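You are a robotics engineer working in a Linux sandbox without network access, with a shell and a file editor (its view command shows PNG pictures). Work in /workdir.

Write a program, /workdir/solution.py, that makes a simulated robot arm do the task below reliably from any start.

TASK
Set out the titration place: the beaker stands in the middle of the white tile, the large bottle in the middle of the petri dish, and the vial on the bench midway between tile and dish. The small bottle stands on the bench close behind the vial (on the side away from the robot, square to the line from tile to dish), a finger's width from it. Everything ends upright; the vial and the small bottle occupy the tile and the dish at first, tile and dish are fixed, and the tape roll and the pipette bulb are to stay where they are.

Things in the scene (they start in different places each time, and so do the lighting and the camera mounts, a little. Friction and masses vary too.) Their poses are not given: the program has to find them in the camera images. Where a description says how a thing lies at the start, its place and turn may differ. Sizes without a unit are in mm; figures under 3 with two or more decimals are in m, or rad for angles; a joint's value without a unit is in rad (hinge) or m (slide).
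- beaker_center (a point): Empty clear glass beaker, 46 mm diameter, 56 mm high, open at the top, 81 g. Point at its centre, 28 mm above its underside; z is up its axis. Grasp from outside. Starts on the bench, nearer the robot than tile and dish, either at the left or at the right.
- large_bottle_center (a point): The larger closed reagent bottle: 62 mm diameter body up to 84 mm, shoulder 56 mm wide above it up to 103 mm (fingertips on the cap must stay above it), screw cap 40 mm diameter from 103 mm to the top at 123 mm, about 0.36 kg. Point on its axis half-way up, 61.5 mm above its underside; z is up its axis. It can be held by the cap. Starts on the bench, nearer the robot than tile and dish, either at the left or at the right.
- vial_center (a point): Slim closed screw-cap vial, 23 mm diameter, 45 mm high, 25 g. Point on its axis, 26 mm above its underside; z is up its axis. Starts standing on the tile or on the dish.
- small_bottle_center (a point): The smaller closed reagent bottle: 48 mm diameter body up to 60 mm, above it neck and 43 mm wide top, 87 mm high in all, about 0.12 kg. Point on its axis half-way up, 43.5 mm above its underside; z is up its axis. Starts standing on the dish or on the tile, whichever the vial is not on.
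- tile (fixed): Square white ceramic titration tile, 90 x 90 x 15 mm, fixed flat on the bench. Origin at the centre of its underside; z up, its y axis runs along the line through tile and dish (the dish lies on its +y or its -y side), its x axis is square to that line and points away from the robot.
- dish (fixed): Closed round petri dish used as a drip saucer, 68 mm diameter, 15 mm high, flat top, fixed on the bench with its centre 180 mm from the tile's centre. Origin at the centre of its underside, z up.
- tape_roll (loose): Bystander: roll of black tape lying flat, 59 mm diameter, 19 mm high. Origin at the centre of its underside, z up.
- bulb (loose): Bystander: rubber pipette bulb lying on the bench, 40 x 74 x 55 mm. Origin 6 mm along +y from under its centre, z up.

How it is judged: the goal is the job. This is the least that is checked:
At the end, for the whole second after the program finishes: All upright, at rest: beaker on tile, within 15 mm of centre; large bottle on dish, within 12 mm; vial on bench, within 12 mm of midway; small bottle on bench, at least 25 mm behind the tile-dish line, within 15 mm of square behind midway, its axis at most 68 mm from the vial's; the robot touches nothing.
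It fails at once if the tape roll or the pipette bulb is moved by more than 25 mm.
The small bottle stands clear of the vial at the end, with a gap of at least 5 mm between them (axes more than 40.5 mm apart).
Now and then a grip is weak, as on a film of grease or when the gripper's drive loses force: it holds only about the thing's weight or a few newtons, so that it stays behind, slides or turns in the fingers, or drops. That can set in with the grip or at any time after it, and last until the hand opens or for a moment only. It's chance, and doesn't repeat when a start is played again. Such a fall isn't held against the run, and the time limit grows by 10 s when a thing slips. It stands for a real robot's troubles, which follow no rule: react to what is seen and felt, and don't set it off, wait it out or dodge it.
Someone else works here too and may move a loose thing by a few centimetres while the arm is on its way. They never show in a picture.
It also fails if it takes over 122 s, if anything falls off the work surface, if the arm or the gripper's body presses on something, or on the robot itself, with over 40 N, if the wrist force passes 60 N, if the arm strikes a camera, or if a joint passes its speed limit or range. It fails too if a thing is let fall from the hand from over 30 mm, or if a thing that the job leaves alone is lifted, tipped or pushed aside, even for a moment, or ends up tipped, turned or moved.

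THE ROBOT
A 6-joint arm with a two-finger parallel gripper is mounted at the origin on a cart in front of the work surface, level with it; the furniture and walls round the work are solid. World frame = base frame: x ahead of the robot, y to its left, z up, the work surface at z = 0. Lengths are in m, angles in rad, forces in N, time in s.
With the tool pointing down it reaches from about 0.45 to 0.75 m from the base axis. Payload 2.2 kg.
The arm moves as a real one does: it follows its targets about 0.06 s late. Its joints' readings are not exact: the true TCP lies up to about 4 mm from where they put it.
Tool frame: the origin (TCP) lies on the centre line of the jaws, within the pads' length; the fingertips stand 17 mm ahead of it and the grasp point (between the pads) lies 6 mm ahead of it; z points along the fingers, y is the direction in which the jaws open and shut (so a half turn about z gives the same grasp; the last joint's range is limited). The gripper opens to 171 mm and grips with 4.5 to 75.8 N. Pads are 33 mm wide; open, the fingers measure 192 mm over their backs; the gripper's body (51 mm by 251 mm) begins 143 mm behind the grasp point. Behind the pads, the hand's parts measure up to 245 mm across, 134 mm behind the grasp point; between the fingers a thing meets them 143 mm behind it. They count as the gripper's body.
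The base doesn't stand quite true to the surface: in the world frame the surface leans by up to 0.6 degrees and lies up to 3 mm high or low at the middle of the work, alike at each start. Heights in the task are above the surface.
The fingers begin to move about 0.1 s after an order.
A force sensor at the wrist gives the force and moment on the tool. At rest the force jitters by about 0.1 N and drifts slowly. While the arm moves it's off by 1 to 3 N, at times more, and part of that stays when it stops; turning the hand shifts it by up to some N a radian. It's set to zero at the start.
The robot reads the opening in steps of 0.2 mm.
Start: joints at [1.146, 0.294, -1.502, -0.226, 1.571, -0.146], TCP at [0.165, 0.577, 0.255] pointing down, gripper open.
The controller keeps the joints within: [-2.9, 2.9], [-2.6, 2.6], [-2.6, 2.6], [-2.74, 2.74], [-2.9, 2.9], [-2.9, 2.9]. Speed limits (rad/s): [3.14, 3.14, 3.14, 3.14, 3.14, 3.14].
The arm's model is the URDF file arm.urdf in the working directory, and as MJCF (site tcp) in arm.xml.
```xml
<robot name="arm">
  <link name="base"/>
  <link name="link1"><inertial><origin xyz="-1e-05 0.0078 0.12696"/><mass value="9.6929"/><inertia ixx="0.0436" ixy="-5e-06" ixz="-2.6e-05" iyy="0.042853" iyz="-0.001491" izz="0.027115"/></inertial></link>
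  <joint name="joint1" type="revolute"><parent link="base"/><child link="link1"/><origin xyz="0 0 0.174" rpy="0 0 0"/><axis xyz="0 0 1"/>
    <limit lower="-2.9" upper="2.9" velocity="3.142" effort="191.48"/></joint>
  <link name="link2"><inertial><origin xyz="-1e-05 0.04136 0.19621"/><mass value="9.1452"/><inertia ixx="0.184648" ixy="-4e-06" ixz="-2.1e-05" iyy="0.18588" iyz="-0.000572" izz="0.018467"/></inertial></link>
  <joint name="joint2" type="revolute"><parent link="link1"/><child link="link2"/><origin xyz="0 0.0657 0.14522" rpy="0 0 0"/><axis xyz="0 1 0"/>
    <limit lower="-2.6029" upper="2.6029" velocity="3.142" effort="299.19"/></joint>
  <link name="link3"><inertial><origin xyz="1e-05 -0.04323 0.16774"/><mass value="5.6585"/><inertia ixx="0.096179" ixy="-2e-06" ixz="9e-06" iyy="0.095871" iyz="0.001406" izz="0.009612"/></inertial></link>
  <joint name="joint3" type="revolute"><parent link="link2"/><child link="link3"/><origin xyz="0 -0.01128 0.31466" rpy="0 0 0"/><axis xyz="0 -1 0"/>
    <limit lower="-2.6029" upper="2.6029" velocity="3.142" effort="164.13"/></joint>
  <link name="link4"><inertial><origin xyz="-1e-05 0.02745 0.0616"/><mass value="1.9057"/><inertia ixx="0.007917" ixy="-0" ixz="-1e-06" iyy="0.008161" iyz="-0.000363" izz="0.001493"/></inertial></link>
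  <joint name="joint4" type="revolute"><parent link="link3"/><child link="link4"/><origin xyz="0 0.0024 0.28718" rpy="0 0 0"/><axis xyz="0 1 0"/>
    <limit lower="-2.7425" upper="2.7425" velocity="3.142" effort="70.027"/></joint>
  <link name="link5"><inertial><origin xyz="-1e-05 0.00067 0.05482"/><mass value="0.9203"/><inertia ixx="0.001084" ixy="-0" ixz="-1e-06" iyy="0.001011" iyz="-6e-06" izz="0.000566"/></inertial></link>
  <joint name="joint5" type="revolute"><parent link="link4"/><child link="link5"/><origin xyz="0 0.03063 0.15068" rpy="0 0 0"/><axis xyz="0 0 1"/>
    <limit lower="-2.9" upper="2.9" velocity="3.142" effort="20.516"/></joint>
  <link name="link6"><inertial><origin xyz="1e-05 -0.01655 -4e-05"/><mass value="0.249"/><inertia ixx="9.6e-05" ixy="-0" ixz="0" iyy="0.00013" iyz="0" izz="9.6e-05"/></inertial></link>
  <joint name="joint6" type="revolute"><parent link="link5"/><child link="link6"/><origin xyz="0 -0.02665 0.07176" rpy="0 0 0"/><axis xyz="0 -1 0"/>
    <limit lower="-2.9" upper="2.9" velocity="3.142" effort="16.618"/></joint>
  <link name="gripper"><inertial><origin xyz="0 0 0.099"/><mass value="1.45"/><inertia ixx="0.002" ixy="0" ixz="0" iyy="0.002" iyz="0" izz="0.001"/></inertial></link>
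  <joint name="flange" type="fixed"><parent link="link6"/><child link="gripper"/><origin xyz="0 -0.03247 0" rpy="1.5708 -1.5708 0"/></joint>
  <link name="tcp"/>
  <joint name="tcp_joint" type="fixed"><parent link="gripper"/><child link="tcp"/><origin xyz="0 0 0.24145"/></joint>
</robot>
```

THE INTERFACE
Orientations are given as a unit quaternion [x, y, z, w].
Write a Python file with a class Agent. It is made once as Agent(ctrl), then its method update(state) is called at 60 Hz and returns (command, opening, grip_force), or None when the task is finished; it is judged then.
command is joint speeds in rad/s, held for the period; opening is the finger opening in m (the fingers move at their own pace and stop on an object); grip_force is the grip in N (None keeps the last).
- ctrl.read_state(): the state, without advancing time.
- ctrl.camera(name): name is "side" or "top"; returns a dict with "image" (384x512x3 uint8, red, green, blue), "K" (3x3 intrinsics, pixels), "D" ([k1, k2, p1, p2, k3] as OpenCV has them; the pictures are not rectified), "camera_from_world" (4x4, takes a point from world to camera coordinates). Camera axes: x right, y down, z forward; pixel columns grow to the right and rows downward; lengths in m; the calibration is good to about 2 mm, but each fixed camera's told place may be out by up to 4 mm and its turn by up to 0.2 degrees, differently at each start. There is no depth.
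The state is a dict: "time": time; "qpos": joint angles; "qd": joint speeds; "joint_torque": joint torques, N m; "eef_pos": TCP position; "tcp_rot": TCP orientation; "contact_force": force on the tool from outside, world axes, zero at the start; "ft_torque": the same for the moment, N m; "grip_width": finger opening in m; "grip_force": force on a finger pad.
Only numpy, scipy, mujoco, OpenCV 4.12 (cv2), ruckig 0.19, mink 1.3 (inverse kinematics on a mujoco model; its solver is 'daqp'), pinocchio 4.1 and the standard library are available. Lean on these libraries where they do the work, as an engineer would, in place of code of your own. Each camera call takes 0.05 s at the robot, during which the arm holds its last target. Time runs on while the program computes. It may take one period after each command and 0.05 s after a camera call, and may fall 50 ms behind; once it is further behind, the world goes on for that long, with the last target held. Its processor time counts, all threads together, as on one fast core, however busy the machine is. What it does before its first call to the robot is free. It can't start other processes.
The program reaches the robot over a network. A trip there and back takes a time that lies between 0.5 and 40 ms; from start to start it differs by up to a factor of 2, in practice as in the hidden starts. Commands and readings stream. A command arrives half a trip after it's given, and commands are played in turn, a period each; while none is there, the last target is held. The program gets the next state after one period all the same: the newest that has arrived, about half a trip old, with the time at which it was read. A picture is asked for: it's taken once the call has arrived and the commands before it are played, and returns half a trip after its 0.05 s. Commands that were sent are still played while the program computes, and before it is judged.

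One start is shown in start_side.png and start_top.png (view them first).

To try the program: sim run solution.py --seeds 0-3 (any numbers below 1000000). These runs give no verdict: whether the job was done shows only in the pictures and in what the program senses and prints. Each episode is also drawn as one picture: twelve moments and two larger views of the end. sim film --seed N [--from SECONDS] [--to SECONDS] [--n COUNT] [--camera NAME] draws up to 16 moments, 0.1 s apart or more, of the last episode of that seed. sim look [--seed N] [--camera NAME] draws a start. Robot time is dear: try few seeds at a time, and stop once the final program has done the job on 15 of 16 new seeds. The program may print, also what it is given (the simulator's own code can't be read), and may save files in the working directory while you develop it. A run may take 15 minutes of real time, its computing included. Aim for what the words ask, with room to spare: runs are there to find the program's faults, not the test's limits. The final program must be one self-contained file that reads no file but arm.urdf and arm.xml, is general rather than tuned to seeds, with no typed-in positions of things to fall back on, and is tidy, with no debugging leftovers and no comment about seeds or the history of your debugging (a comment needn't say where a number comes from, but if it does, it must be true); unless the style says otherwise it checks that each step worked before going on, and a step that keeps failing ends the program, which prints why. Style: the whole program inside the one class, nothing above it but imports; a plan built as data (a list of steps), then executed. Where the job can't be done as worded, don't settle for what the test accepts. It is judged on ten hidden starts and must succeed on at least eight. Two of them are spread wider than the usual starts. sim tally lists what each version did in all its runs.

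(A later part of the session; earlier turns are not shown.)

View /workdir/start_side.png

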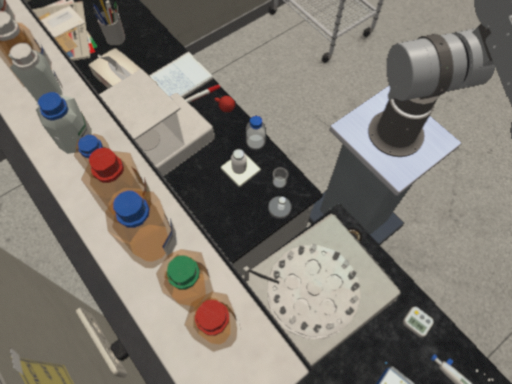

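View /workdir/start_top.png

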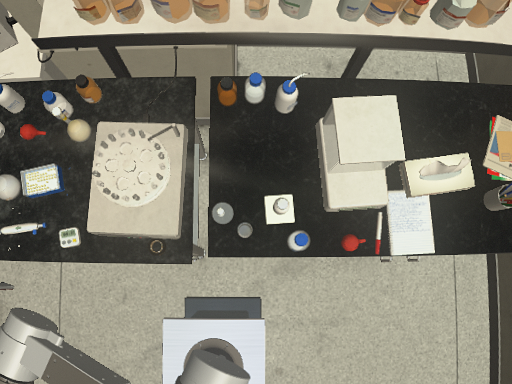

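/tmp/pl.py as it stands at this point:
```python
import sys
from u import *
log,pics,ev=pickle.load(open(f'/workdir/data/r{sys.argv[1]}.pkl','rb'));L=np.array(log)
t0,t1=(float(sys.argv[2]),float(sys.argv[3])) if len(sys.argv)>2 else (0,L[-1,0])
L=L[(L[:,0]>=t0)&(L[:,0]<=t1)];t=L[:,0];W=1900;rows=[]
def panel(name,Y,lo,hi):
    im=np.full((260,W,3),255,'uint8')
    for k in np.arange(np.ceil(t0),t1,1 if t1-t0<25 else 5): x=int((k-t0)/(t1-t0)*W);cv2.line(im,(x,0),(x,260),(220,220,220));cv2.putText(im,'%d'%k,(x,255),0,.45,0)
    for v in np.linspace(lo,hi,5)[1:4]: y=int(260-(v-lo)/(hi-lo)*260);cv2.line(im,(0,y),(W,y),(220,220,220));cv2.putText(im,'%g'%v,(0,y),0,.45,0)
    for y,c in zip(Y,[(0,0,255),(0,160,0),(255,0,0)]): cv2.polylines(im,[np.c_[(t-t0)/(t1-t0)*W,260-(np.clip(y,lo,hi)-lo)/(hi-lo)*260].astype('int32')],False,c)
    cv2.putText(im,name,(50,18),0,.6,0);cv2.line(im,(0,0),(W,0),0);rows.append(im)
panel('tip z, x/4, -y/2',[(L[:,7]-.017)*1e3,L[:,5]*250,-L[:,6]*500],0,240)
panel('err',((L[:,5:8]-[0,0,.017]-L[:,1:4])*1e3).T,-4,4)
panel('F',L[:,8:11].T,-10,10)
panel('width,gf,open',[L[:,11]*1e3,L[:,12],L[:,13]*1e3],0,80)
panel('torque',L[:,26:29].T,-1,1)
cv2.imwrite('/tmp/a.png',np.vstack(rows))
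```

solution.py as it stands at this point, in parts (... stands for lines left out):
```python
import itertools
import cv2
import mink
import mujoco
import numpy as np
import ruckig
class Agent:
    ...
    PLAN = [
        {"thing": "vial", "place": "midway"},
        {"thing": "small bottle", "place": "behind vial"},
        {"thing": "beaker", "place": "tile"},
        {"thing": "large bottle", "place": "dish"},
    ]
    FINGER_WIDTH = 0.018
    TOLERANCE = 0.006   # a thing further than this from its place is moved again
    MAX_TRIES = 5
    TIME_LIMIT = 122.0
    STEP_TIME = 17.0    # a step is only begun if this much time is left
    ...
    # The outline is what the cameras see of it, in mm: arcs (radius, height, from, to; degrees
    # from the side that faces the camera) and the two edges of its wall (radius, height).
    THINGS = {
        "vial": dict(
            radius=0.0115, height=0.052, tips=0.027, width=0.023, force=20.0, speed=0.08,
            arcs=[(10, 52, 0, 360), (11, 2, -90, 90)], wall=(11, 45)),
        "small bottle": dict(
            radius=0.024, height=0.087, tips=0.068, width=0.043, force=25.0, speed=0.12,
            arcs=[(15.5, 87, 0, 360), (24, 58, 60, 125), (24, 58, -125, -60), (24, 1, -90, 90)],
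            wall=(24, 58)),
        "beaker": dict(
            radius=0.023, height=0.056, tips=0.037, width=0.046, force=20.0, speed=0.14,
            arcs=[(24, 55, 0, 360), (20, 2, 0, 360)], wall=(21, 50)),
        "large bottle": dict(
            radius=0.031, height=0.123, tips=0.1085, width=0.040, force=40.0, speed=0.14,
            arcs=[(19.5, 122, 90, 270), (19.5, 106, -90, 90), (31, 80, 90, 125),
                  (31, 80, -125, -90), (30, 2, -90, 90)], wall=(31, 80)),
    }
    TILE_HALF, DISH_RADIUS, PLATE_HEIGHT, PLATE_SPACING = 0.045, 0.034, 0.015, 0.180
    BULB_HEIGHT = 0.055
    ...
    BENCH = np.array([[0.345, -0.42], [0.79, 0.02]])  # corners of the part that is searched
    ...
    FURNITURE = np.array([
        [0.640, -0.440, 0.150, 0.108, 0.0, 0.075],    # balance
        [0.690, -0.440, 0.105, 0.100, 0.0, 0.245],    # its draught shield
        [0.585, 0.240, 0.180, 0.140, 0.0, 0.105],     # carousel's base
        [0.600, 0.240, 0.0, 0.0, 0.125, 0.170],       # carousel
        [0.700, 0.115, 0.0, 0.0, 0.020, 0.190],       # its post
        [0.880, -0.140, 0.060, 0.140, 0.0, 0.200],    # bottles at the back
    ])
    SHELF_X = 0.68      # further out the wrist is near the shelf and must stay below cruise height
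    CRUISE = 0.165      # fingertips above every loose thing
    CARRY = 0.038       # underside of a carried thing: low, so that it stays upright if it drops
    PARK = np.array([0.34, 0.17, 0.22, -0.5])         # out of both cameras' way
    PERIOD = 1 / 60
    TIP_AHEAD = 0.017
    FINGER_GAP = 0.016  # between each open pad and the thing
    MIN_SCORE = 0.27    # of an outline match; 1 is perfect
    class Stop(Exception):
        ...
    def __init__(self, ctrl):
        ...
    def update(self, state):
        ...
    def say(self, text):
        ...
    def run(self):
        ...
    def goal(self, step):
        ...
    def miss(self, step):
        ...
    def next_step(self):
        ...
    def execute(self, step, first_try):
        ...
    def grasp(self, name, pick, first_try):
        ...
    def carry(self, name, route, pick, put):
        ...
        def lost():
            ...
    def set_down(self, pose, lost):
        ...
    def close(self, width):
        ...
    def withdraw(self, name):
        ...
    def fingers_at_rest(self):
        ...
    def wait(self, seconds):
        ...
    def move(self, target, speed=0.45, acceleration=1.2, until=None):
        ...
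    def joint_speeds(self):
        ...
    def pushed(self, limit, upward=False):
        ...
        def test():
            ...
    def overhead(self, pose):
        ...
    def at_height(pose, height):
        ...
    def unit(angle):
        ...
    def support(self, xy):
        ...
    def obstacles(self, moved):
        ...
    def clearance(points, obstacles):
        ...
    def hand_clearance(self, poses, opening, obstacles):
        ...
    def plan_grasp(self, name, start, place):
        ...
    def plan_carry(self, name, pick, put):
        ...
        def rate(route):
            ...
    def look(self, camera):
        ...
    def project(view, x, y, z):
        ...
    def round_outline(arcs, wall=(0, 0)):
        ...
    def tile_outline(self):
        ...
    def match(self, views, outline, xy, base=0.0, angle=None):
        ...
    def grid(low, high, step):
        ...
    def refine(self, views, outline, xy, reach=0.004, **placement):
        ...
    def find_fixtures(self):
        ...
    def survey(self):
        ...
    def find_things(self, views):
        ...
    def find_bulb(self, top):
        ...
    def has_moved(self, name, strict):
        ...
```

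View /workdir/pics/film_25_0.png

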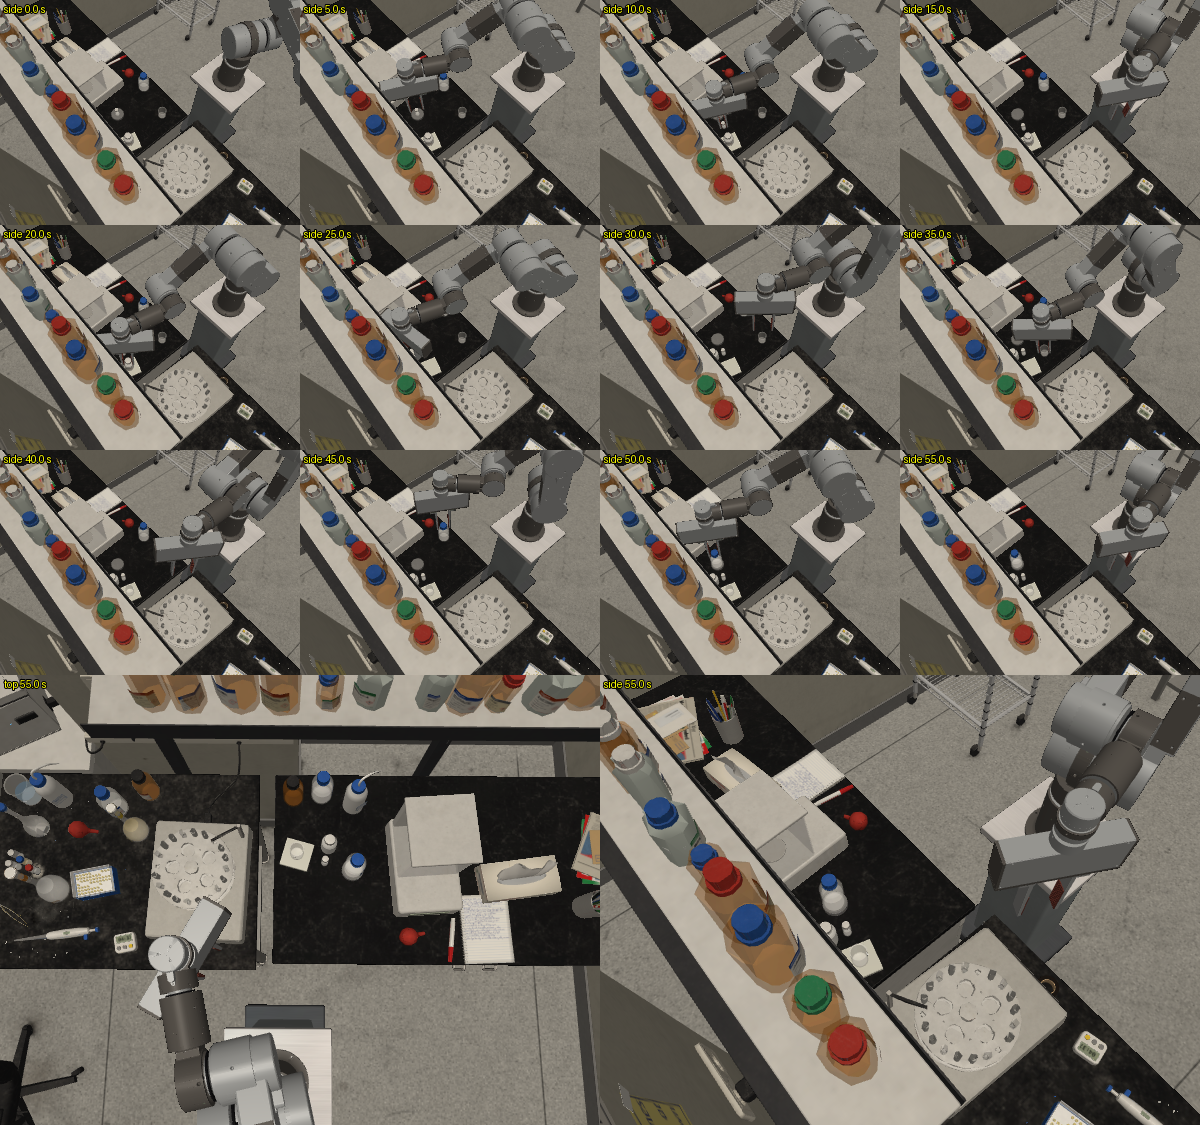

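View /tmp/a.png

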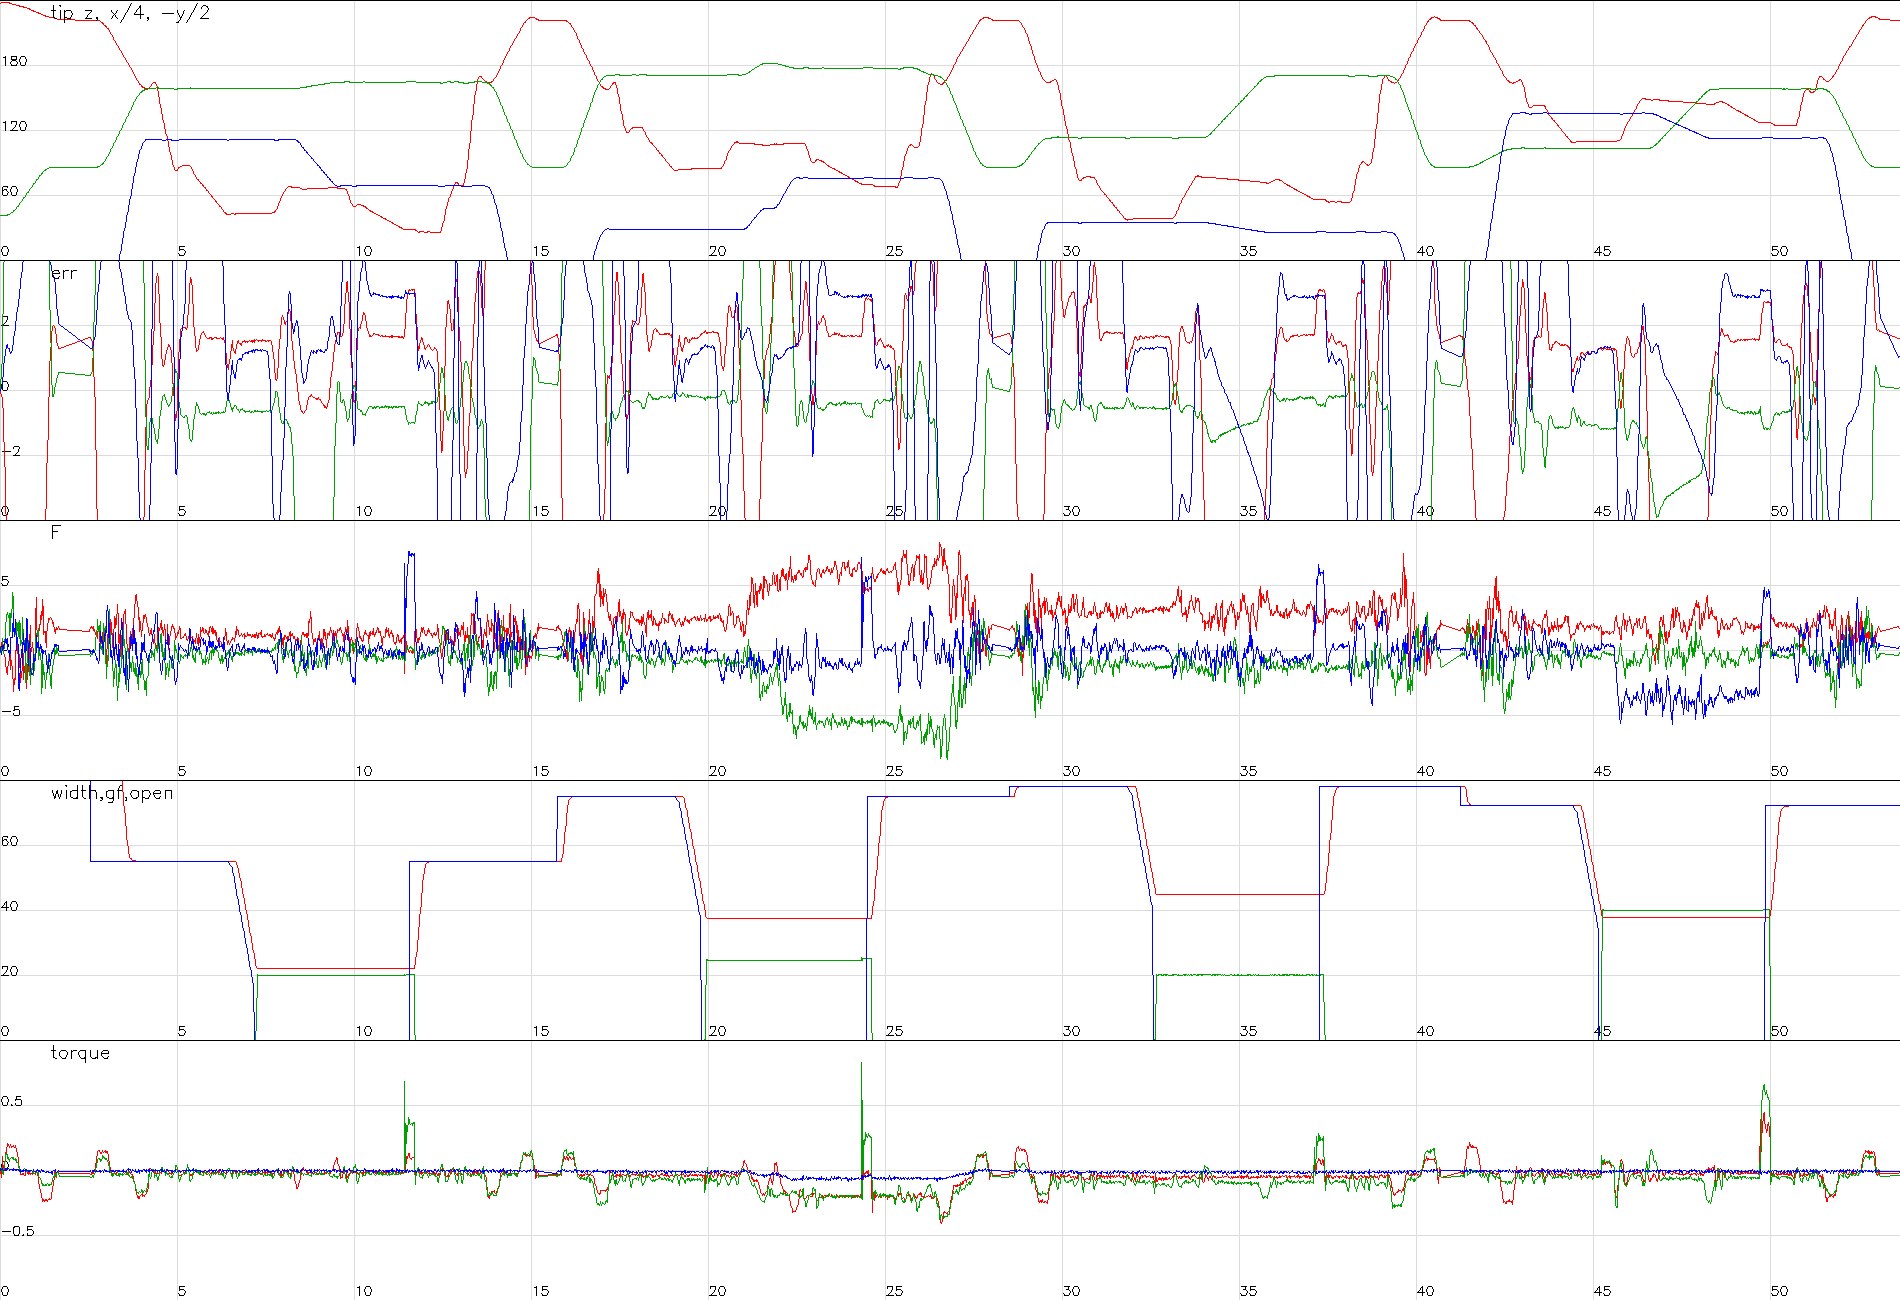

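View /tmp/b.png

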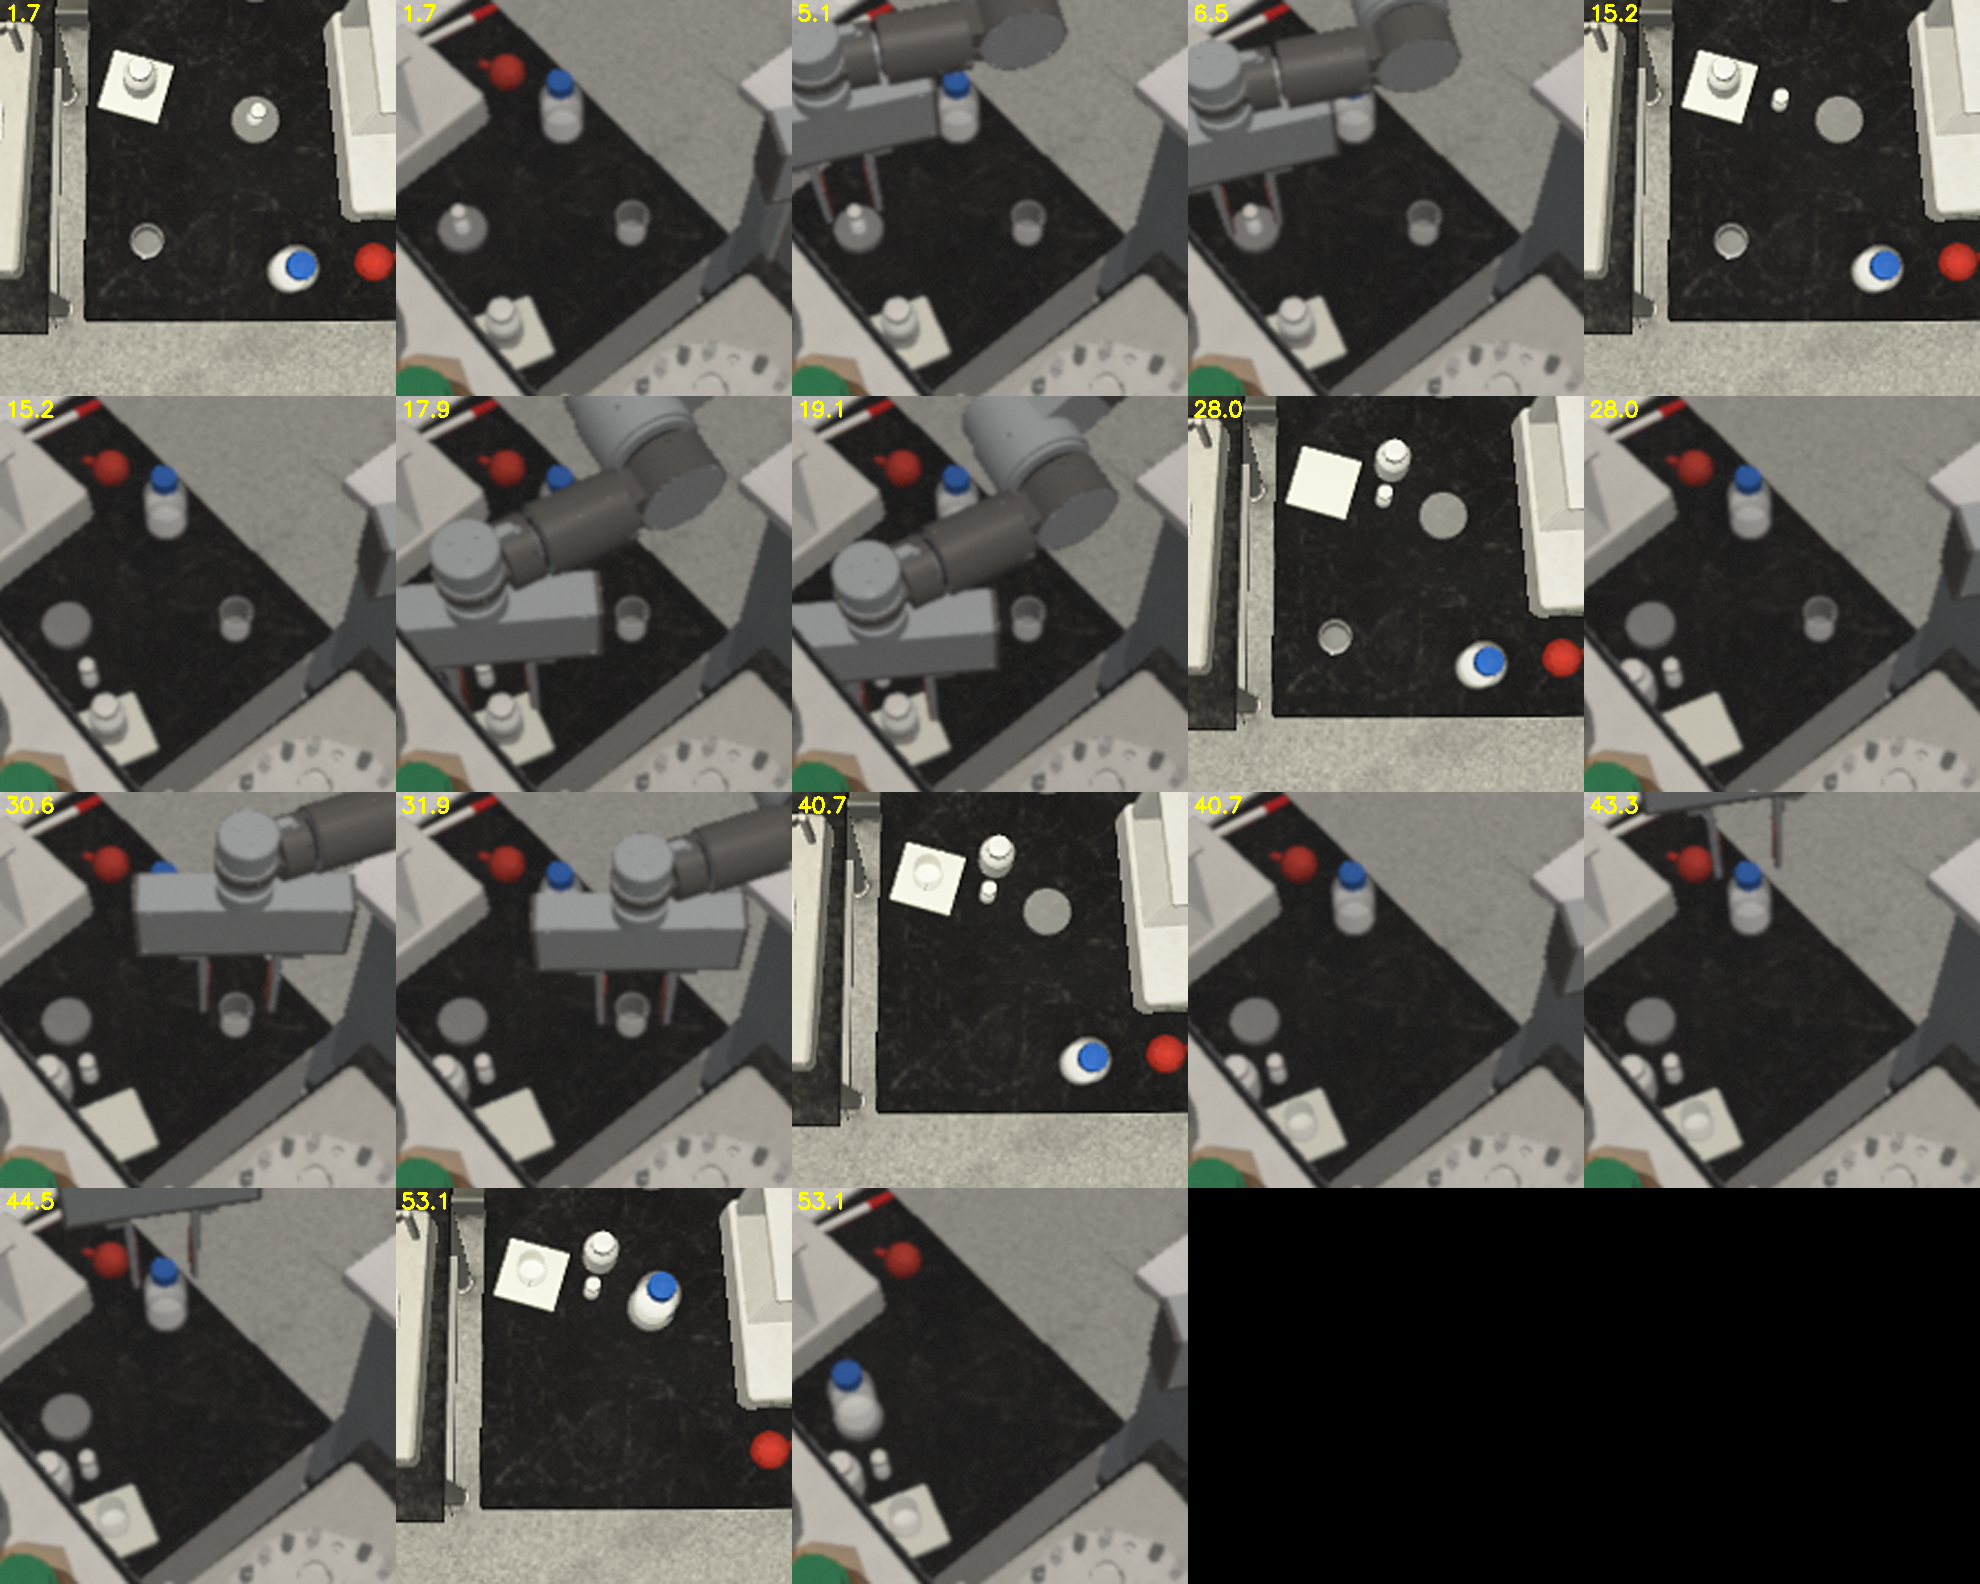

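```bash
cd /workdir; sed -i 's/tips=0.068, width=0.043/tips=0.068, width=0.040/' solution.py; cat solution.py wrap.txt > dev.py; time sim run dev.py --seeds 1-4
```

```text
seed 1: ran (55.53 s, 2.44 s of it while the program computed)
  peaks (forces smoothed over 0.04 s; joint_speed as a share of its limit): {'wrist_N': 8.97, 'joint_speed': 0.41}
  printed:
    data/r1.pkl
       1.7 s     seen None 0.65s la[ 409 -155]0.72 be[ 400 -270]0.64 sm[572 -53]0.59 vi[ 621 -232]0.51
       2.6 s     vial yaw -20 -20 route 2 z 0.065 0.00s off [0. 0.]
       5.1 s     check vial False [0.5  0.27 0.51]
       6.5 s     check vial False [0.51 0.28 0.51]
      11.8 s     down dz -2.5 w 22.1 F [-2.1  0.5  8.6]
      15.3 s     seen None 0.60s vi[ 593 -133]0.82
      15.9 s  vial: set down, 1.8 mm from its place
      15.9 s     small bottle yaw -45 -55 route 3 z 0.106 0.03s off [-0.1  0.1]
      17.9 s     check small bottle False [0.58 0.35 0.59]
      19.1 s     check small bottle False [0.59 0.35 0.59]
      24.5 s     down dz -0.7 w 37.2 F [-5.6 -0.4  6.6]
      27.9 s     seen None 0.61s sm[ 645 -120]0.77
      28.6 s  small bottle: set down, 1.2 mm from its place
      28.6 s     beaker yaw -30 -30 route 3 z 0.075 0.04s off [ 0.4 -0.7]
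      31.1 s     check beaker False [0.64 0.52 0.64]
      32.3 s     check beaker False [0.64 0.52 0.64]
      38.2 s     down dz 0.1 w 44.4 F [-2.5  0.2  7.1]
      41.8 s     seen None 0.57s be[ 613 -223]0.44
      42.4 s  beaker: set down, 2.4 mm from its place
      42.4 s     large bottle yaw -40 -40 route 2 z 0.146 0.00s off [ 0.4 -0.7]
      44.3 s     check large bottle False [0.72 0.5  0.72]
      45.4 s     check large bottle False [0.71 0.49 0.72]
      50.6 s     down dz -0.5 w 37.7 F [-5.5 -0.8  7.4]
      53.5 s     seen None 0.60s la[570 -47]0.72
      54.2 s  large bottle: set down, 0.5 mm from its place
      54.2 s  done: vial 1.6 mm off, small bottle 1.2 mm off, beaker 2.3 mm off, large bottle 0.5 mm off
seed 2: ran (58.08 s, 2.44 s of it while the program computed)
  peaks (forces smoothed over 0.04 s; joint_speed as a share of its limit): {'wrist_N': 9.71, 'joint_speed': 0.38}; upsets: ['beaker was moved 19 mm at 8.9 s']
  printed:
    data/r2.pkl
       1.7 s     seen None 0.66s la[447 -77]0.74 be[ 404 -164]0.59 sm[ 539 -220]0.63 vi[587 -36]0.50
       2.8 s     vial yaw -35 -35 route 2 z 0.065 0.00s off [0. 0.]
       5.0 s     check vial False [0.51 0.29 0.5 ]
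       6.4 s     check vial False [0.5  0.33 0.5 ]
      11.6 s     down dz -1.9 w 22.0 F [-2.1  0.4  9.5]
      15.1 s     seen None 0.60s be[ 420 -173]0.63 vi[ 566 -132]0.80
      15.6 s  vial: set down, 5.2 mm from its place
      15.6 s     small bottle yaw -35 -80 route 3 z 0.106 0.02s off [-2.6  1.8]
      17.8 s     check small bottle False [0.64 0.43 0.64]
      19.1 s     check small bottle False [0.64 0.42 0.64]
      24.6 s     down dz -1.3 w 37.4 F [-3.6 -0.7  6.6]
      28.0 s     seen None 0.56s sm[ 617 -142]0.81
      28.6 s  small bottle: set down, 4.3 mm from its place
      28.6 s     beaker yaw -30 -30 route 2 z 0.187 0.03s off [-2.  -1.6]
      30.9 s     check beaker False [0.63 0.42 0.62]
      32.2 s     check beaker False [0.63 0.43 0.62]
      41.3 s     down dz 2.3 w 44.7 F [-1.5 -0.2  8. ]
      44.5 s     seen None 0.50s be[585 -49]0.48
      45.1 s  beaker: set down, 4.8 mm from its place
      45.1 s     large bottle yaw -30 -30 route 2 z 0.146 0.00s off [-5.1  0.2]
      46.8 s     check large bottle False [0.76 0.53 0.78]
      47.9 s     check large bottle False [0.74 0.51 0.78]
      53.0 s     down dz -0.2 w 37.7 F [-2.9  1.2  6.9]
      56.1 s     seen None 0.52s la[ 541 -220]0.75
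      56.8 s  large bottle: set down, 0.7 mm from its place
      56.8 s  done: vial 5.2 mm off, small bottle 4.3 mm off, beaker 4.5 mm off, large bottle 0.7 mm off
seed 3: ran (55.89 s, 2.39 s of it while the program computed)
  peaks (forces smoothed over 0.04 s; joint_speed as a share of its limit): {'wrist_N': 8.39, 'joint_speed': 0.49}; upsets: ['beaker was moved 25 mm at 3.1 s']
  printed:
    data/r4.pkl
       1.7 s     seen None 0.70s la[ 433 -284]0.76 be[ 471 -116]0.65 sm[ 667 -252]0.65 vi[652 -59]0.44
       2.6 s     vial yaw -30 -30 route 2 z 0.065 0.00s off [0. 0.]
       4.9 s     check vial False [0.43 0.24 0.44]
       6.3 s     check vial False [0.44 0.34 0.44]
      11.5 s     down dz -1.3 w 22.1 F [-1.3  0.3  6.6]
      15.2 s     seen None 0.60s be[458 -95]0.65 vi[ 663 -160]0.81
      15.7 s  vial: set down, 2.9 mm from its place
      15.7 s     small bottle yaw -15 -65 route 3 z 0.106 0.04s off [-2.   1.1]
      18.1 s     check small bottle False [0.66 0.4  0.65]
      19.4 s     check small bottle False [0.66 0.39 0.65]
      25.0 s     down dz -2.5 w 37.8 F [-1.8 -0.6  7.9]
      28.6 s     seen None 0.51s sm[ 718 -156]0.24
      29.2 s  small bottle: set down, 2.4 mm from its place
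      29.2 s     beaker yaw -45 -45 route 2 z 0.075 0.00s off [-2.5  2.3]
      31.3 s     check beaker False [0.66 0.34 0.65]
      32.6 s     check beaker False [0.65 0.33 0.65]
      37.8 s     down dz 0.1 w 44.7 F [-0.9 -0.4  7. ]
      41.2 s     seen None 0.58s be[657 -68]0.45
      41.9 s  beaker: set down, 1.3 mm from its place
      41.9 s     large bottle yaw -25 -15 route 2 z 0.146 0.00s off [-2.9  2.7]
      44.0 s     check large bottle False [0.76 0.52 0.76]
      45.1 s     check large bottle False [0.75 0.51 0.76]
      50.6 s     down dz 0.7 w 37.7 F [-2.1  1.3  3.9]
      53.9 s     seen None 0.49s la[ 664 -246]0.67
      54.6 s  large bottle: set down, 2.1 mm from its place
      54.6 s  done: vial 2.9 mm off, small bottle 2.4 mm off, beaker 1.3 mm off, large bottle 2.1 mm off
seed 4: ran (63.14 s, 2.67 s of it while the program computed)
  peaks (forces smoothed over 0.04 s; joint_speed as a share of its limit): {'wrist_N': 9.83, 'joint_speed': 0.47}
  printed:
    data/r3.pkl
       1.7 s     seen None 0.62s la[453 -16]0.74 be[ 477 -233]0.62 vi[ 620 -220]0.65 sm[680 -33]0.61
       2.6 s     vial yaw -25 -25 route 2 z 0.065 0.00s off [0. 0.]
       5.2 s     check vial False [0.65 0.32 0.65]
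       6.5 s     check vial False [0.65 0.36 0.65]
      11.9 s     down dz -1.9 w 22.0 F [-2.   0.9  7.8]
      15.5 s     seen None 0.55s vi[ 656 -119]0.80
      16.1 s  vial: set down, 0.3 mm from its place
      16.1 s     small bottle yaw -45 -80 route 3 z 0.106 0.02s off [-0.2  0.1]
      18.3 s     check small bottle False [0.62 0.38 0.61]
      19.5 s     check small bottle False [0.61 0.39 0.61]
      23.9 s     seen None 0.50s sm[676 -30]0.62
      24.5 s  small bottle: slipped from the fingers, 106.0 mm from its place
      24.5 s     small bottle yaw -40 -80 route 3 z 0.106 0.03s off [-0.2  0.1]
      26.5 s     check small bottle False [0.62 0.4  0.62]
      27.8 s     check small bottle False [0.63 0.4  0.62]
      32.7 s     down dz 6.8 w 37.5 F [-1.8  4.7  9.4]
      36.1 s     seen None 0.54s sm[ 708 -131]0.27
      36.6 s  small bottle: set down, 0.4 mm from its place
      36.6 s     beaker yaw -25 -25 route 2 z 0.075 0.00s off [-0.1  0. ]
      39.1 s     check beaker False [0.62 0.48 0.62]
      40.4 s     check beaker False [0.62 0.49 0.62]
      45.3 s     down dz -0.2 w 44.6 F [-1.6  1.1  6.6]
      48.9 s     seen None 0.50s be[ 634 -208]0.48
      49.6 s  beaker: set down, 2.4 mm from its place
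      49.6 s     large bottle yaw -45 -45 route 3 z 0.146 0.03s off [-0.3  0.1]
      51.1 s     check large bottle False [0.75 0.51 0.75]
      52.3 s     check large bottle False [0.74 0.5  0.75]
      58.2 s     down dz 0.4 w 37.7 F [-3.4  1.9  4.7]
      61.2 s     seen None 0.48s la[675 -31]0.60
      61.8 s  large bottle: set down, 0.9 mm from its place
      61.8 s  done: vial 0.3 mm off, small bottle 0.4 mm off, beaker 2.3 mm off, large bottle 0.9 mm off
seed 1 drawn, picture: /workdir/pics/film_29_1.png
seed 2 drawn, picture: /workdir/pics/film_29_2.png
seed 3 drawn, picture: /workdir/pics/film_29_3.png
seed 4 drawn, picture: /workdir/pics/film_29_4.png
4 run

real	1m19.631s
user	0m0.021s
sys	0m0.008s
```

```bash
cd /workdir; python /tmp/pl.py 3 18 35; sim film --seed 4 --from 19.5 --to 22.5 --n 8
```

View /tmp/a.png

```text
picture: /workdir/pics/part_0_4.png
```

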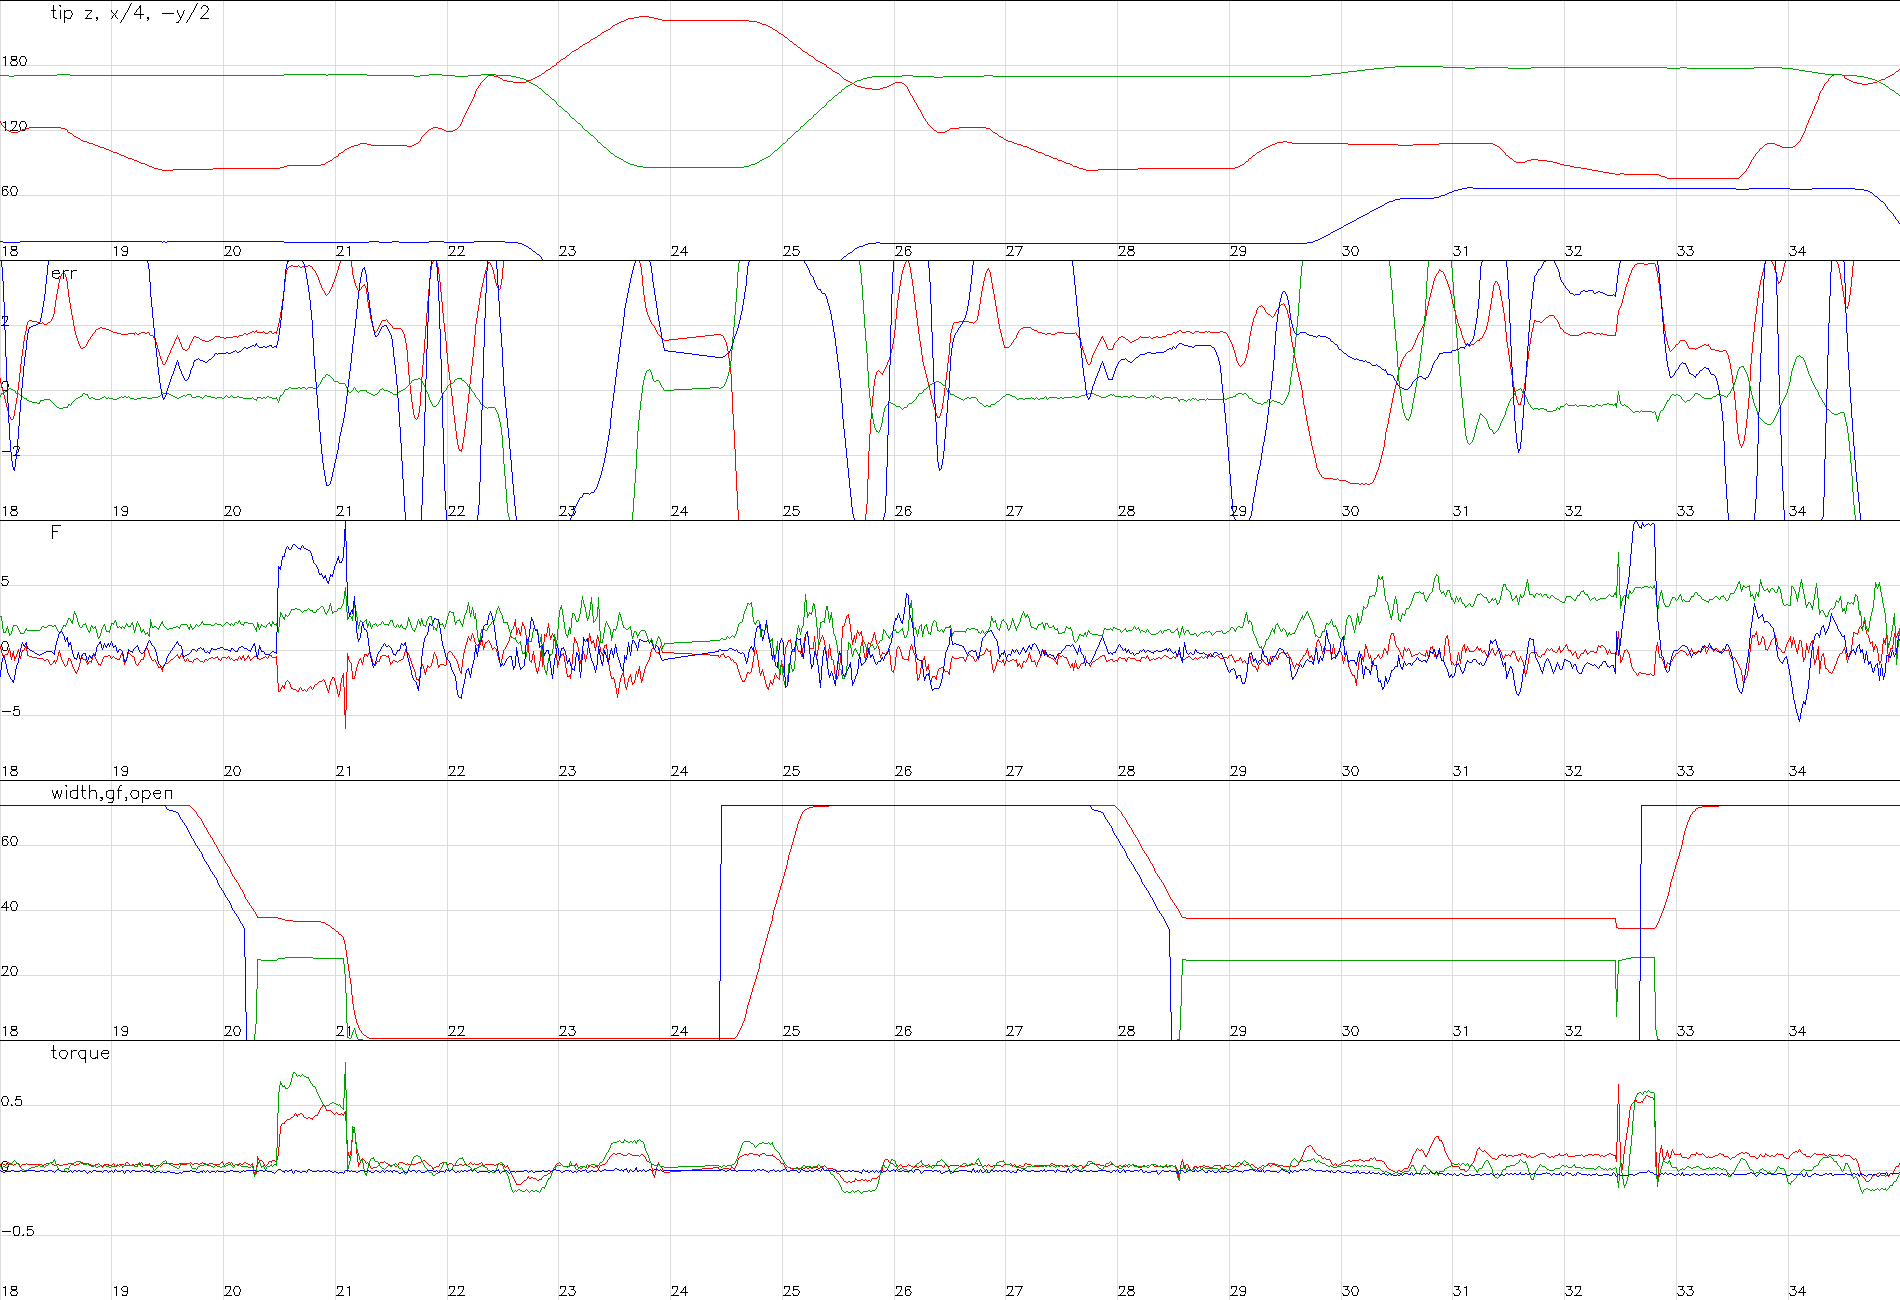

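```bash
cd /workdir; cat solution.py > probe.py; cat >> probe.py <<'E'

_B=Agent
class Agent(_B):
    def touch(s,label,xy,z):
        p=np.r_[xy,z+.015,-.5]
        yield from s.move(s.overhead(p)); yield from s.move(p,.2); yield from s.wait(.3)
        f=s.pushed(3,True); Z=[]
        def u():
            Z.append(s.state['eef_pos'][2]-.017); return f()
        yield from s.move(s.at_height(p,z-.012),.02,until=u)
        print(label,np.round(xy,3),'touch read %.1f cmd %.1f'%(Z[-1]*1000,s.pose[2]*1000))
        yield from s.move(s.overhead(p))
    def run(s):
        s.opening=0.0
        yield from s.move(s.PARK); yield from s.wait(.2); s.find_fixtures(); yield from s.survey()
        yield from s.touch('bench',(s.tile+s.dish)/2,0)
        yield from s.touch('bench',np.array([.48,-.2]),0)
        for n in('vial','small bottle','large bottle'):
            yield from s.touch(n,s.seen[n],s.support(s.seen[n])+s.THINGS[n]['height'])
        n='small bottle'; xy=s.seen[n]; s.opening=.075; s.grip_force=15
        p=np.r_[xy,.1,-.5]; yield from s.move(s.overhead(p))
        for z in(62,56,50,42):
            yield from s.move(s.at_height(p,.015+z/1000),.1); yield from s.wait(.2)
            yield from s.close(.046); w=s.state['grip_width']; o=[]
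            if z==42:
              for d in (.008,.005,.003):
                s.opening=w-d; yield from s.wait(.35); o.append((d,s.state['grip_force']))
            print(z,w,o); s.opening=.062; yield from s.wait(.4)
        yield from s.move(s.overhead(p))
E
sim run probe.py --seeds 0
```

```text
seed 0: stopped at 10.62 s: the force at the wrist passed 60 N (10.62 s, 0.62 s of it while the program computed)
  peaks (forces smoothed over 0.04 s; joint_speed as a share of its limit): {'wrist_N': 61.71, 'joint_speed': 0.44}
  printed:
    bench [ 0.655 -0.136] touch read 1.0 cmd -2.1
    bench [ 0.48 -0.2 ] touch read -0.5 cmd -3.8
seed 0 drawn, picture: /workdir/pics/film_30_0.png
1 run
```

```bash
cd /workdir; sim film --seed 0 --from 9.2 --to 10.62 --n 8; python - <<'E'
import pickle,numpy as np
L=np.array(pickle.load(open('data/r0.pkl','rb'))[0]);m=(L[:,0]>3.8)&(L[:,0]<5.3)
print(np.c_[L[m,0],L[m,3]*1e3,(L[m,7]-.017)*1e3][::4].round(1))
E
```

View /workdir/pics/film_30_0.png

```text
picture: /workdir/pics/part_1_0.png
[[  3.8 169.7 169.8]
 [  3.9 167.7 165.8]
 [  4.  166.2 162.3]
 [  4.  165.3 159.9]
 [  4.1 165.  158.6]
 [  4.2 165.  158.2]
 [  4.2 164.5 159. ]
 [  4.3 161.2 161.9]
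 [  4.4 153.6 164.1]
 [  4.4 143.8 161.6]
 [  4.5 133.8 152.2]
 [  4.6 123.8 139.1]
 [  4.6 113.8 127.7]
 [  4.7 103.8 118. ]
 [  4.8  94.2 108.4]
 [  4.8  87.5  98.5]
 [  4.9  85.2  88.9]
 [  5.   85.   82.9]
 [  5.   85.   83.4]
 [  5.1  85.   86.2]
 [  5.2  84.5  87. ]
 [  5.3  82.2  86.9]]
```

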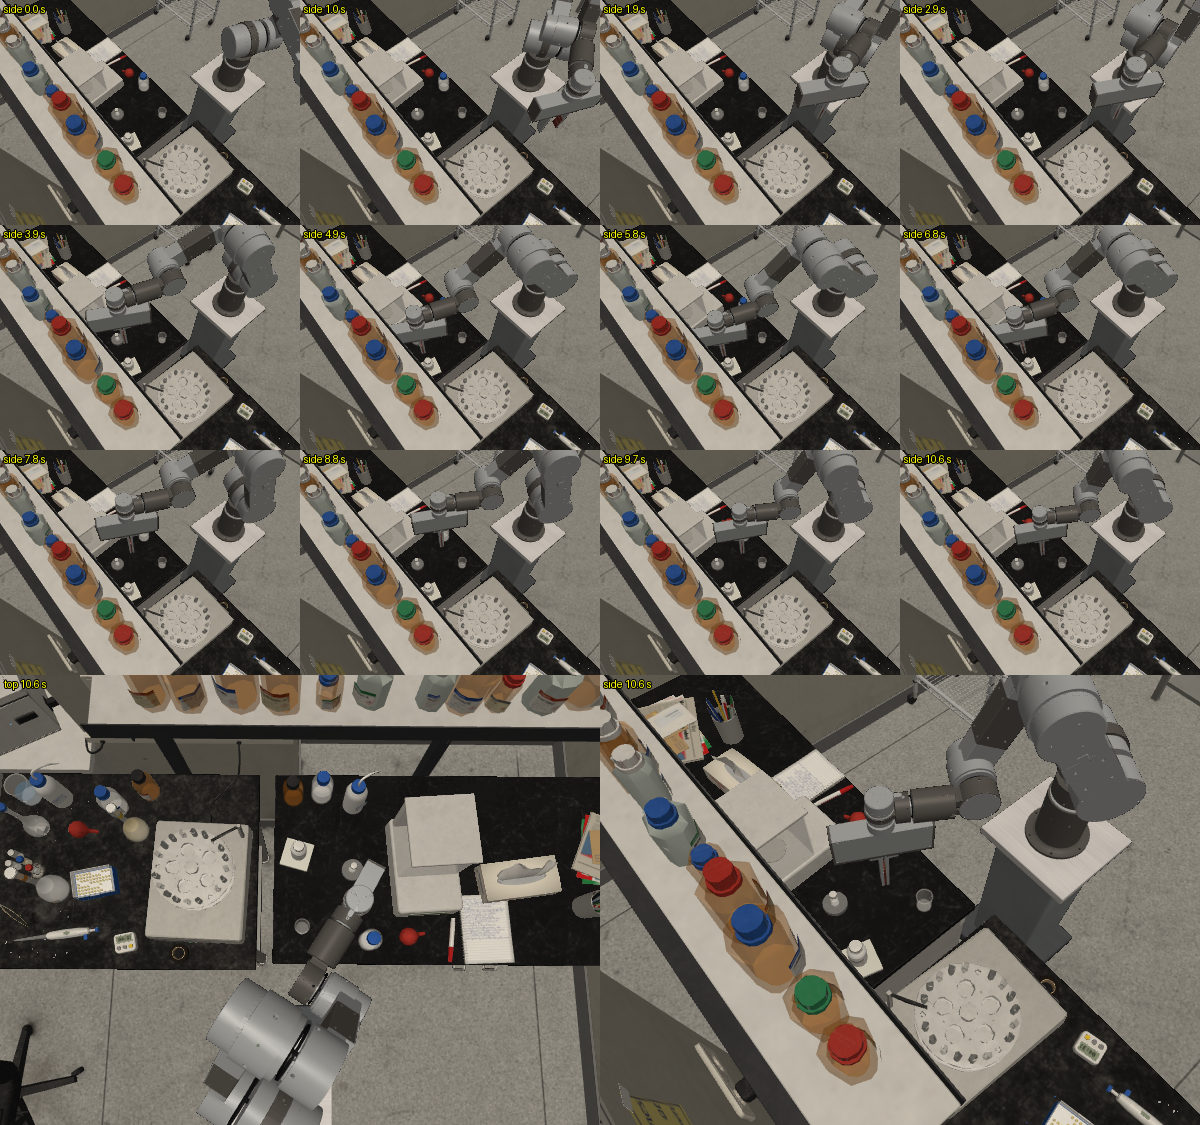

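```bash
cd /workdir; python - <<'E'
s=open('probe.py').read()
s=s.replace("""yield from s.move(s.at_height(p,z-.012),.02,until=u)
""","""yield from s.move(s.at_height(p,z-.012),.012,until=u)
        F=[]
        for _ in range(14): F.append(round(float(s.state['contact_force'][2]))); yield np.zeros(6)
        zc=s.pose[2]
        def g(): F.append(round(float(s.state['contact_force'][2]))); return False
        yield from s.move(s.at_height(p,zc+.008),.04,.25,until=g); print(F,zc)
""").replace("        yield from s.touch('bench',(s.tile+s.dish)/2,0)\n","")
open('probe.py','w').write(s)
E
sim run probe.py --seeds 0
```

```text
seed 0: ran (34.96 s, 0.49 s of it while the program computed)
  peaks (forces smoothed over 0.04 s; joint_speed as a share of its limit): {'wrist_N': 42.09, 'joint_speed': 0.47}
  printed:
    [37, 17, 41, 28, 40, 32, 37, 34, 35, 34, 34, 35, 34, 35, 34, 35, 34, 35, 35, 35, 34, 35, 34, 33, 29, 24, 17, 8, 0, 0, -1, -1, -1, -1, -1, 0, 0, 1, 1, 1, 0, 1, 0, 1, 0] -0.002945441558772792
    bench [ 0.48 -0.2 ] touch read -0.5 cmd 5.1
    [0, 3, 5, 3, 5, 5, 3, 4, 5, 4, 4, 5, 4, 5, 5, 5, 5, 5, 5, 5, 5, 5, 5, 6, 6, 6, 5, 5, 5, 4, 3, 2, 1, 0, -1, -1, -1, -1, -1, -1, 0, 0, 1, 1, 1] 0.05885455844122719
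    vial [ 0.632 -0.221] touch read 61.2 cmd 66.9
    [1, 8, 1, 6, 5, 4, 6, 4, 5, 5, 5, 5, 5, 5, 5, 6, 5, 6, 5, 5, 6, 6, 5, 6, 6, 6, 6, 4, 4, 3, 2, 1, -1, -1, -1, -2, -2, -2, -1, -2, -1, 0, 0, 0, 0] 0.10045455844122715
    small bottle [ 0.682 -0.056] touch read 102.9 cmd 108.5
    [3, 6, 7, 10, 10, 9, 10, 9, 9, 10, 9, 9, 9, 9, 9, 9, 9, 9, 9, 9, 9, 9, 9, 9, 9, 9, 8, 6, 3, 1, 1, 0, -1, -1, -1, -1, -1, 0, 0, 1, 1, 0, 1, 1, 1] 0.11945455844122718
    large bottle [ 0.412 -0.268] touch read 121.9 cmd 127.5
    62 0.040192 []
    56 0.046786 []
    50 0.047414 []
    42 0.047570999999999995 [(0.008, 14.999017417430878), (0.005, 14.999055415391922), (0.003, 14.998831003904343)]
seed 0 drawn, picture: /workdir/pics/film_31_0.png
1 run
```

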